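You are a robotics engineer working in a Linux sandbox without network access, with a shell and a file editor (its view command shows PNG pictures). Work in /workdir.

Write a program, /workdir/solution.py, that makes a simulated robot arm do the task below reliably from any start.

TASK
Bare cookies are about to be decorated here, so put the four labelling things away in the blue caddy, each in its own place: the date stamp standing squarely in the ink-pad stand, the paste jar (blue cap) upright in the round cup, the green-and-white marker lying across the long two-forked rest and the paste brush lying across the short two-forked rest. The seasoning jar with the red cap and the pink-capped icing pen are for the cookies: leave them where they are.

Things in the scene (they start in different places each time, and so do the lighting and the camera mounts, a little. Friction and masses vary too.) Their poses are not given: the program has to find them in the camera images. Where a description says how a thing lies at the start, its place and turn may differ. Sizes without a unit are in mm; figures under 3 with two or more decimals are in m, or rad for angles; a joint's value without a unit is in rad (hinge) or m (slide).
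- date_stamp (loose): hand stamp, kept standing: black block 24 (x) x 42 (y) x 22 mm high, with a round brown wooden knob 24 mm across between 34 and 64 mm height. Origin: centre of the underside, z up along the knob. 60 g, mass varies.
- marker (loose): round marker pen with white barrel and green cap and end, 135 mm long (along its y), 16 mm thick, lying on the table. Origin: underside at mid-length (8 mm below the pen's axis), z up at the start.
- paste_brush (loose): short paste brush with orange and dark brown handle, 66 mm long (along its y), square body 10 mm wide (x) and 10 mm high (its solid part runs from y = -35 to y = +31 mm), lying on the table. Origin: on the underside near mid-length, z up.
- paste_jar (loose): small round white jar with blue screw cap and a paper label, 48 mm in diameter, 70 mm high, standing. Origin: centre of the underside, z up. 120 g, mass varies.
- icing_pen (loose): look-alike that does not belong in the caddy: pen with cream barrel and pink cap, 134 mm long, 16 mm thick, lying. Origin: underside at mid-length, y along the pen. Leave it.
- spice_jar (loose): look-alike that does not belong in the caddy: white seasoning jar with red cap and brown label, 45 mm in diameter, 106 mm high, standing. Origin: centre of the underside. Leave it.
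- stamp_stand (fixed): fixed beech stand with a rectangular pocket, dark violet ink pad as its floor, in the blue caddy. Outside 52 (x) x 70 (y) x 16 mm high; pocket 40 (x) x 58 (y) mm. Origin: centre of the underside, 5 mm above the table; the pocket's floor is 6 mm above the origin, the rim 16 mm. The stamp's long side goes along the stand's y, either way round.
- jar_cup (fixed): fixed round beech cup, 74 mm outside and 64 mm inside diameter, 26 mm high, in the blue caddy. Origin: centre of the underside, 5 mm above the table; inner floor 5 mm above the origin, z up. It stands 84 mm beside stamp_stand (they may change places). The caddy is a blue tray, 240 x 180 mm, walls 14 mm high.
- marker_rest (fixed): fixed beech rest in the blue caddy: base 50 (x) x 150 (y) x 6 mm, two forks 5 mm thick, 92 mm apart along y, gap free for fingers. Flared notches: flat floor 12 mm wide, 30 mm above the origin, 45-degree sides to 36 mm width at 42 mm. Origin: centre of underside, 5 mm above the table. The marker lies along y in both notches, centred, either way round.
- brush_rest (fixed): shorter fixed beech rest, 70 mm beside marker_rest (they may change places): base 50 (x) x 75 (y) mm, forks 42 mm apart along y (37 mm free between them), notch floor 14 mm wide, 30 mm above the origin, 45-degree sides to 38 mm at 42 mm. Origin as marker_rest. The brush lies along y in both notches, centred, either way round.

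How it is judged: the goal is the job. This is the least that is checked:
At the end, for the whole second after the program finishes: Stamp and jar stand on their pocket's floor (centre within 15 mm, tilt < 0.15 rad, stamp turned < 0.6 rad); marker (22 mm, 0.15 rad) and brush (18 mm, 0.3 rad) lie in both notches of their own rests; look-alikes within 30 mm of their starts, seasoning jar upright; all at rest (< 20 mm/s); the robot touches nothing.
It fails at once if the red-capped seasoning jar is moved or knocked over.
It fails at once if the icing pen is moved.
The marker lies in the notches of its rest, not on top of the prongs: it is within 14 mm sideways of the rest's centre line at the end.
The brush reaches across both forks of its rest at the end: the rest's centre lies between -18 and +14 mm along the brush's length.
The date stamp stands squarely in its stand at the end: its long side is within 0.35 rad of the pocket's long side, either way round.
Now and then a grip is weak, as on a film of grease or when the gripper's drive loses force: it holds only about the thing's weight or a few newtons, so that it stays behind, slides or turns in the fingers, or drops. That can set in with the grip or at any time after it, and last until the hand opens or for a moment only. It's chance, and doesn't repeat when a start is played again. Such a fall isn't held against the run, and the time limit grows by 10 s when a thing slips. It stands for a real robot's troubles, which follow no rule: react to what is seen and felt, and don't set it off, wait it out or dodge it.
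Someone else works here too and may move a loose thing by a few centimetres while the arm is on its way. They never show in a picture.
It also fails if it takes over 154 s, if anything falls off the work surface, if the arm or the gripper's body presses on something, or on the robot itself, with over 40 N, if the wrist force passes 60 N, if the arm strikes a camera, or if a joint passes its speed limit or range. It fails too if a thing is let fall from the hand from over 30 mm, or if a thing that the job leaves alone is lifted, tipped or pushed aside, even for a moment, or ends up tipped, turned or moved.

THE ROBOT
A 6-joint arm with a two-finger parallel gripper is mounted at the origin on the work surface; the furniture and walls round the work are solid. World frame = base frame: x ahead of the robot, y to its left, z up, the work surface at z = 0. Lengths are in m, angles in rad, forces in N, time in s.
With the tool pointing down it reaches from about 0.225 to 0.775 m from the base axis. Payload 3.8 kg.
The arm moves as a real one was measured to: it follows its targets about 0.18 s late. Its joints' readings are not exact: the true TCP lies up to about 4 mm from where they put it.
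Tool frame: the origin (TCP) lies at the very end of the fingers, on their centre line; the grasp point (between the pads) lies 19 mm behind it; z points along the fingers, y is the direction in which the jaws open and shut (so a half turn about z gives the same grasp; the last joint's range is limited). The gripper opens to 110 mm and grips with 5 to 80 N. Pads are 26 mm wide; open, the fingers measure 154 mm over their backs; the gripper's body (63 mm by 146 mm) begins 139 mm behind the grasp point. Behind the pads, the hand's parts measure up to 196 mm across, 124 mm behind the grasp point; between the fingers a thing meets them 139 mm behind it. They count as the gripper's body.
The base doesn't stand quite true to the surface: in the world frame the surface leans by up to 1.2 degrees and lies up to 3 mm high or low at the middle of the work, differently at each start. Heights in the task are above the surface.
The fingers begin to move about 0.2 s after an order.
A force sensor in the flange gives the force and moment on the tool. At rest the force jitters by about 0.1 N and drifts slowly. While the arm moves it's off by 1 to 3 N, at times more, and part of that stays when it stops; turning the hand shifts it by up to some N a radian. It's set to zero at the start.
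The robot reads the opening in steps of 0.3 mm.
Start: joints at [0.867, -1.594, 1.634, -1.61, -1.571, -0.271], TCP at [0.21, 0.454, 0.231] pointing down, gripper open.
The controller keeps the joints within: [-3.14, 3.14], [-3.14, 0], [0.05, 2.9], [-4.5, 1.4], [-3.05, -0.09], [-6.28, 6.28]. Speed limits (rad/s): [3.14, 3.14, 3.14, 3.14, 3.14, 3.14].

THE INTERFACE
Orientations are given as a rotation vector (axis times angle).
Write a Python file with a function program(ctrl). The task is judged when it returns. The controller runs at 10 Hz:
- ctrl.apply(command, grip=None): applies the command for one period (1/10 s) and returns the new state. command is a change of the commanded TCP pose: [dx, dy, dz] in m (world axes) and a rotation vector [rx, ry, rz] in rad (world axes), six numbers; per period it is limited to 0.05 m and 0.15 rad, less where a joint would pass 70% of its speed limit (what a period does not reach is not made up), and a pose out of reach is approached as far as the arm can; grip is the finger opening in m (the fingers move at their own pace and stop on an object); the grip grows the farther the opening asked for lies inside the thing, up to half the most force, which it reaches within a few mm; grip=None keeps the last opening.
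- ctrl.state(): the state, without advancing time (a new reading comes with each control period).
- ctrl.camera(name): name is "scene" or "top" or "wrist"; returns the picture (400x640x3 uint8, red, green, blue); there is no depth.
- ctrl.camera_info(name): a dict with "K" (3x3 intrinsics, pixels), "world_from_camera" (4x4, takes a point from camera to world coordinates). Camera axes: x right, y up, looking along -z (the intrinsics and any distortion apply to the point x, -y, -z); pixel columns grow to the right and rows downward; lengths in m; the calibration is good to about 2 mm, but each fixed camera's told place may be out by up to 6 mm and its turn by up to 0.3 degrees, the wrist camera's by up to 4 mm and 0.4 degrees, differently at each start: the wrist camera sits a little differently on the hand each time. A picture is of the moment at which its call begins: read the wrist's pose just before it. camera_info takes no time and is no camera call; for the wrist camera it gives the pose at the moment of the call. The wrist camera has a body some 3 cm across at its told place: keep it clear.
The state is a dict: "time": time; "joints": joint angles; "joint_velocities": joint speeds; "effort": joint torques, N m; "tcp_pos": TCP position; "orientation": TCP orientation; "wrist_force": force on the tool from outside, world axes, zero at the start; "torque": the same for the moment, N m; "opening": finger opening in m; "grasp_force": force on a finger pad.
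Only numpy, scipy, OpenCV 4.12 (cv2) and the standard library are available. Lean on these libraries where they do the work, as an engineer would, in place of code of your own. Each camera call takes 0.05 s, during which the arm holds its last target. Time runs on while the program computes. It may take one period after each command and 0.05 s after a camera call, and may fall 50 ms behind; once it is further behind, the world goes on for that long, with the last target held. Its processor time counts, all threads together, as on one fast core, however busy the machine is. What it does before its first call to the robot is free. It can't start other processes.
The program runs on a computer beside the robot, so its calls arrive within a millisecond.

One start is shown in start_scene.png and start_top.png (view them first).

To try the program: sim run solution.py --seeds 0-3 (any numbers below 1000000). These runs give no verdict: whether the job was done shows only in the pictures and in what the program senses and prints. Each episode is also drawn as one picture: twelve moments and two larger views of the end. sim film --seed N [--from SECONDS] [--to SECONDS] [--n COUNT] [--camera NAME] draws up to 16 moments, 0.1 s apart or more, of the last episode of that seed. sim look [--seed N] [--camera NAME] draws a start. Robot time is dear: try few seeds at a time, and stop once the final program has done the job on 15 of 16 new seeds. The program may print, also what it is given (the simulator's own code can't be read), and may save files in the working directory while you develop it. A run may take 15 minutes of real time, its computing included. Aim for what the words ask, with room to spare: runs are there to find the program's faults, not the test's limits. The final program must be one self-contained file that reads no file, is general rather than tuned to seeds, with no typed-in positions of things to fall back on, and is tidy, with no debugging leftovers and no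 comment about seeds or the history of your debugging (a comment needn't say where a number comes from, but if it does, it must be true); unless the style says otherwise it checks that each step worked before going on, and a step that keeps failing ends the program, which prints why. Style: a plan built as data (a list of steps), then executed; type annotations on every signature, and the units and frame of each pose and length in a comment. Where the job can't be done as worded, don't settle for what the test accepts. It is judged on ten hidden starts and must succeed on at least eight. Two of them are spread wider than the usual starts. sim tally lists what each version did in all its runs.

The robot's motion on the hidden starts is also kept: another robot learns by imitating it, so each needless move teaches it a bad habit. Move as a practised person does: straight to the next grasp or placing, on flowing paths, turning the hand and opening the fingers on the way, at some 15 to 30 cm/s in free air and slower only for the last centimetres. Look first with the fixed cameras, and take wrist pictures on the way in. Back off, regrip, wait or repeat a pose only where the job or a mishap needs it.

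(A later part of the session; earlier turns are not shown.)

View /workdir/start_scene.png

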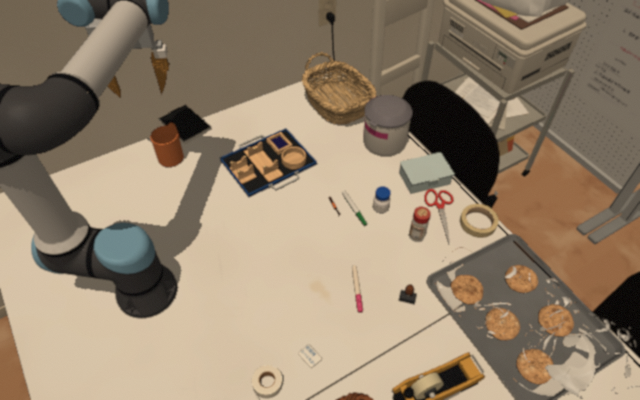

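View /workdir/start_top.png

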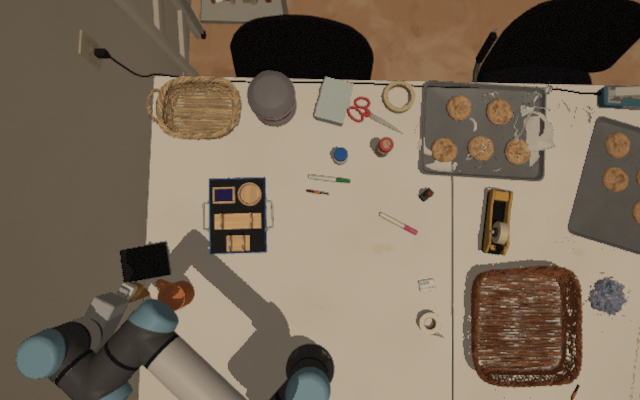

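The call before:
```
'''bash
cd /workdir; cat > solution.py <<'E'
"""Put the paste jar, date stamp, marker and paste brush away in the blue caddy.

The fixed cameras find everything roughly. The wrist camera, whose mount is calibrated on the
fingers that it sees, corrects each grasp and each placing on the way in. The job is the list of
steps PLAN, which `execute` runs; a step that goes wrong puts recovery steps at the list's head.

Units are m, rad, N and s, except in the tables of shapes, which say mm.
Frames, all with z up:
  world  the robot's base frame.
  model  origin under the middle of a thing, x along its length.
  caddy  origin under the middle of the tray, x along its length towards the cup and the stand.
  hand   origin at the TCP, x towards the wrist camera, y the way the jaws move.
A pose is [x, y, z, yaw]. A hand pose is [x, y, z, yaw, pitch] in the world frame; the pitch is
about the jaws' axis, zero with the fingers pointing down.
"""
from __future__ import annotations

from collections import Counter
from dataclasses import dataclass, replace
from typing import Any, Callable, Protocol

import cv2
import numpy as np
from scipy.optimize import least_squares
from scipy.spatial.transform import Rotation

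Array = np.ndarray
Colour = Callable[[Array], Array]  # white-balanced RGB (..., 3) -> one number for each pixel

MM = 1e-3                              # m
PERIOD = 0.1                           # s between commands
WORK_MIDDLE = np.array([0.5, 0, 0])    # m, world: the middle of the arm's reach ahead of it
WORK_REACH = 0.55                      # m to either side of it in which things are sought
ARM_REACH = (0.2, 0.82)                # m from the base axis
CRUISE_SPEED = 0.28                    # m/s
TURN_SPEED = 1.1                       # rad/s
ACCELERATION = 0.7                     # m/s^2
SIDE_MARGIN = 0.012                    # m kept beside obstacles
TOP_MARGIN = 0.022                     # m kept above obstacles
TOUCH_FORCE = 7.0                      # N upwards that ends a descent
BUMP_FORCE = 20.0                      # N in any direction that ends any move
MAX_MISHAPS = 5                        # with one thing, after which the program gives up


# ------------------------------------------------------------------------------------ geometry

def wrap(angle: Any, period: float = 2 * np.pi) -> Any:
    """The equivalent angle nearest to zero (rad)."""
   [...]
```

View /workdir/m.png

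```text
0 0.55 0 [430.1 284.3   0.1 222.9] [('0.99', array([667.,  47.])), ('1.00', array([551.9, -80.5]))] ['1.00', '0.28', '0.27', '0.26'] jar yaw 1.14
1 0.52 1 [ 430.8  297.3    0.4 6042.2] [('0.97', array([689.5,  65. ])), ('1.00', array([ 575.8, -433.7]))] ['1.00', '0.29', '0.27', '0.19'] jar yaw 1.14
2 0.51 0 [456.  251.3   0.2  48.9] [('1.00', array([ 644.5, -220. ])), ('1.00', array([ 614.5, -100. ]))] ['1.00', '0.23', '0.20', '0.19'] jar yaw 0.61
3 0.50 3 [ 587.9  171.4    0.4 6082.3] [('1.00', array([680.5,   5. ])), ('1.00', array([590.8, -79.7]))] ['1.00', '0.34', '0.27', '0.22'] jar yaw 1.14
4 0.49 2 [ 529.   280.3    0.  6074. ] [('0.84', array([665.5,  62. ])), ('1.00', array([ 551.8, -106.7]))] ['0.97', '0.27', '0.13', '0.12'] jar yaw 1.14
5 0.51 1 [ 542.6  293.3    0.2 6173.9] [('0.87', array([689.5,   5. ])), ('1.00', array([519.2, -76.1]))] ['1.00', '0.24', '0.17', '0.17'] jar yaw 1.14
6 0.51 3 [491.3 273.5   0.1 -53.3] [('0.91', array([ 632.5, -176.5])), ('0.98', array([472.9,  35.1]))] ['0.98', '0.32', '0.27', '0.18'] jar yaw 1.14
7 0.38 0 [ 504.3  311.7    0.4 6154.7] [('0.93', array([635.5,  20. ])), ('1.00', array([ 493.4, -384.7]))] ['1.00', '0.32', '0.22', '0.21'] jar yaw 1.14
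8 0.33 1 [451.4 321.9   0.  137.4] [('0.83', array([ 632.5, -205. ])), ('1.00', array([ 524.5, -394. ]))] ['0.97', '0.30', '0.18', '0.18'] jar yaw 0.61
9 0.33 0 [491.4 344.9   0.2 144.4] [('0.88', array([673.,  20.])), ('1.00', array([ 494.2, -385.7]))] ['1.00', '0.28', '0.17', '0.16'] jar yaw 1.14
10 0.33 0 [ 541.5  209.4    0.2 6106.8] [('0.99', array([ 634., -247.])), ('1.00', array([ 515.9, -395.5]))] ['1.00', '0.28', '0.23', '0.22'] jar yaw 1.14
11 0.33 2 [ 481.4  282.     0.  6056.5] [('1.00', array([622.,   8.])), ('1.00', array([ 406.4, -276.7]))] ['1.00', '0.34', '0.23', '0.17'] jar yaw 1.14
12 0.34 1 [ 497.6  308.5   -0.  6126.8] [('0.92', array([ 695.5, -223. ])), ('1.00', array([541.4, -60.7]))] ['1.00', '0.42', '0.20', '0.17'] jar yaw 1.14
13 0.34 3 [ 517.5  280.5    0.2 6168.5] [('0.99', array([ 622., -238.])), ('1.00', array([ 541., -421.]))] ['1.00', '0.31', '0.22', '0.21'] jar yaw 1.14
14 0.37 0 [479.4 339.2  -0.  188.1] [('0.95', array([ 640., -163.])), ('1.00', array([439.,  23.]))] ['1.00', '0.32', '0.26', '0.17'] jar yaw 0.48
15 0.48 0 [ 494.2  199.6    0.2 6059.9] [('0.75', array([706. ,  63.5])), ('0.92', array([ 493., -388.]))] ['0.95', '0.30', '0.17', '0.14'] jar yaw 1.14
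16 0.36 0 [496.1 295.6   0.2 -64.5] [('0.87', array([643. ,  45.5])), ('1.00', array([ 431.9, -217. ]))] ['1.00', '0.37', '0.28', '0.22'] jar yaw 1.14
17 0.44 1 [544.8 289.9   0.1 -73.7] [('0.62', array([ 664. , -212.5])), ('1.00', array([458.5,  53. ]))] ['0.96', '0.23', '0.19', '0.16'] jar yaw 1.14
18 0.49 0 [ 428.1  238.1    0.  6081.1] [('0.96', array([647.5, -28. ])), ('1.00', array([ 424., -277.]))] ['1.00', '0.25', '0.21', '0.19'] jar yaw 1.14
19 0.52 2 [ 532.3  308.6    0.  6077.7] [('0.82', array([ 634., -166.])), ('1.00', array([473.8,  89.8]))] ['1.00', '0.32', '0.27', '0.21'] jar yaw 1.14
1 caddy_mv none 42ms
2 caddy_mv none 40ms
3 caddy_mv none 22ms
4 caddy_mv none 22ms
5 caddy_mv none 38ms
6 caddy [430.9 285.1 150. ] [432.9 274.3  -1.5 219.7] [0.1 0.2 0.5 1.9] 0.91 0.73 0.94 16ms
7 caddy_mv [431.7 285.2 127.6] [432.7 274.2  -2.  221.3] [0.1 0.1 0.4 1.8] 0.89 0.71 0.89 17ms
8 caddy [431.  285.   80.3] [432.5 275.   -1.1 216.8] [0.2 0.2 0.5 1.9] 0.85 0.65 0.88 17ms
9 stamp_mv none 45ms
10 stamp_mv none 8ms
11 stamp_mv none 32ms
12 stamp_mv none 42ms
13 stamp_mv [502.7 181.  150. ] [532.  130.6 -17.8 103.5] [ 0.3  0.5  2.3 20.3] 1.00 0.67 1.00 27ms
14 stamp_mv [519.  157.1 150. ] [532.3 132.4 -12.  133.7] [ 0.5  0.2  2.7 17.4] 1.00 0.72 1.00 11ms
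15 stamp [528. 144. 150.] [532.1 133.4 -12.8 103.1] [ 0.5  0.2  2.7 16.5] 1.00 0.72 1.00 13ms
16 stamp_mv [528.7 144.  121.8] [531.5 133.6 -13.8 100.6] [ 0.5  0.1  2.3 15.2] 1.00 0.89 1.00 14ms
17 stamp [528.  144.   90.3] [531.7 133.8 -12.2  97.8] [ 0.5  0.1  2.1 18.5] 1.00 0.73 1.00 13ms
18 stamp_mv [528.1 144.   85.1] [530.3 133.7 -16.4 106.3] [ 0.4  0.1  1.7 16.4] 1.00 0.66 1.00 14ms
19 stamp_mv [528.1 144.   61.4] [530.8 133.9 -14.5 106.7] [ 0.5  0.1  1.7 14.4] 1.00 0.72 1.00 13ms
20 stamp_mv [528.  144.   36.6] [530.3 134.2 -14.7  94.5] [ 0.4  0.1  1.3 20.5] 1.00 0.67 1.00 14ms
21 stamp [528. 144.  30.] [531.1 134.1 -12.2  97.8] [ 0.5  0.1  1.4 14. ] 1.00 0.59 1.00 28ms
25 jar_mv none 23ms
26 jar_mv [556.1 102.9 150.1] [ 696.  -108.6   -0.5   14.5] [  0.7   2.1   3.7 195.5] 0.69 0.50 1.00 14ms
27 jar_mv none 33ms
28 jar_mv [638.2 -18.6 150.3] [ 699.7 -113.1   -0.4   29.2] [  0.2   1.    3.9 101.3] 1.00 0.84 1.00 15ms
29 jar_mv [674.4 -72.9 150.2] [ 701.2 -112.8    1.3  106.1] [  0.4   0.3   2.9 119. ] 1.00 0.97 1.00 14ms
30 jar [ 694.9 -103.9  150. ] [ 702.  -113.2    1.4  147.3] [  0.6   0.2   3.2 117.1] 1.00 0.91 1.00 15ms
31 jar_mv [ 695.6 -104.2  122. ] [ 702.2 -113.     1.4   96.9] [  0.9   0.2   3.8 132.4] 1.00 0.91 1.00 15ms
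32 jar [ 695.  -104.    90.3] [ 702.2 -112.7    0.6  125.5] [  0.9   0.2   3.4 143.3] 1.00 0.94 1.00 15ms
33 jar_mv [ 695.2 -104.1   82.5] [ 702.  -112.6   -0.1   99.2] [  0.9   0.2   3.3 147.2] 1.00 0.84 1.00 13ms
34 jar_mv [ 695.  -104.    54.7] [ 701.9 -112.4   -0.2   53.3] [  1.1   0.2   3.5 106.8] 1.00 0.78 1.00 14ms
35 jar [ 695.  -104.    45.1] [ 701.9 -112.4   -0.7   41.1] [  1.1   0.2   3.5 106.2] 1.00 0.88 1.00 14ms
39 marker_mv none 9ms
40 marker_mv none 8ms
41 marker_mv none 9ms
42 marker_mv none 10ms
43 marker_mv [ 512.1 -283.9  150.1] [ 446.7 -353.3   -0.9 -107.2] [ 0.9  1.4  4.8 23.1] 0.68 0.78 1.00 15ms
44 marker_mv [ 470.2 -324.6  150. ] [ 447.1 -354.5   -8.1  -98.3] [ 0.3  0.7  2.2 14.6] 1.00 0.85 1.00 14ms
45 marker [ 447.1 -346.9  150. ] [ 448.1 -353.8   -7.1 -108.3] [ 0.2  0.7  2.2 16.3] 1.00 0.85 1.00 12ms
46 marker_mv [ 447.4 -347.5  121.8] [ 448.3 -353.1   -5.9 -116.3] [ 0.2  0.7  1.9 15. ] 1.00 0.78 1.00 13ms
47 marker [ 447.  -347.    90.3] [ 448.3 -353.9   -5.7  -94.9] [ 0.2  0.5  1.6 12.4] 1.00 0.93 1.00 12ms
48 marker_mv [ 447.1 -347.1   85.6] [ 448.3 -353.8   -5.9  -95.8] [ 0.2  0.5  1.5 11.2] 1.00 0.82 1.00 14ms
49 marker_mv [ 447.1 -347.1   62.8] [ 448.6 -353.1   -4.7 -108.2] [ 0.2  0.5  1.3 11.2] 1.00 0.80 1.00 15ms
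50 marker_mv [ 447.1 -347.1   32.7] [ 448.7 -353.3   -3.9  -96.6] [0.1 0.4 1.1 9.1] 1.00 0.90 1.00 15ms
51 marker [ 447.  -347.    12.1] [ 448.9 -353.1   -3.4 -101.8] [0.1 0.4 0.9 8.2] 1.00 0.95 1.00 14ms
55 brush_mv none 10ms
56 brush_mv none 11ms
57 brush_mv [ 415.1 -278.7  150.2] [ 383.8 -214.    -5.9 4973.8] [ 0.4  0.6  1.9 15.4] 1.00 0.84 0.81 18ms
58 brush_mv [ 396.6 -239.   150.2] [ 383.8 -215.4   -3.6 4947.8] [ 0.3  0.5  1.8 18.6] 1.00 0.78 0.98 13ms
59 brush_mv [ 383.9 -212.2  150.1] [ 383.8 -216.    -3.3 4962.7] [ 0.2  0.3  1.8 12.3] 1.00 0.93 1.00 11ms
60 brush [ 381.  -206.1  150. ] [ 383.8 -216.3   -2.8 4970.3] [ 0.2  0.3  1.9 16.2] 1.00 0.87 1.00 12ms
61 brush_mv [ 381.5 -206.5  121.7] [ 383.9 -216.    -2.8 4957.4] [ 0.2  0.3  1.6 13.5] 1.00 0.89 1.00 10ms
62 brush [ 381.  -206.    90.3] [ 384.  -215.9   -0.8 4963.4] [ 0.2  0.3  1.5 12.5] 1.00 0.71 1.00 10ms
63 brush_mv [ 381.  -206.    85.5] [ 384.  -215.9   -1.  4962.5] [ 0.2  0.3  1.7 12.2] 1.00 0.76 0.99 11ms
64 brush_mv [ 381.2 -206.2   62.7] [ 384.1 -215.5   -2.8 4965.9] [0.1 0.3 1.4 9.6] 1.00 0.87 0.99 12ms
65 brush_mv [ 381.1 -206.1   32.7] [ 384.1 -215.4   -1.  4960.8] [0.1 0.2 0.9 9.3] 1.00 0.78 0.99 11ms
66 brush [ 381.  -206.    12.1] [ 384.3 -215.    -2.7 4958.4] [0.1 0.3 1.  7.8] 1.00 0.64 0.97 12ms
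```

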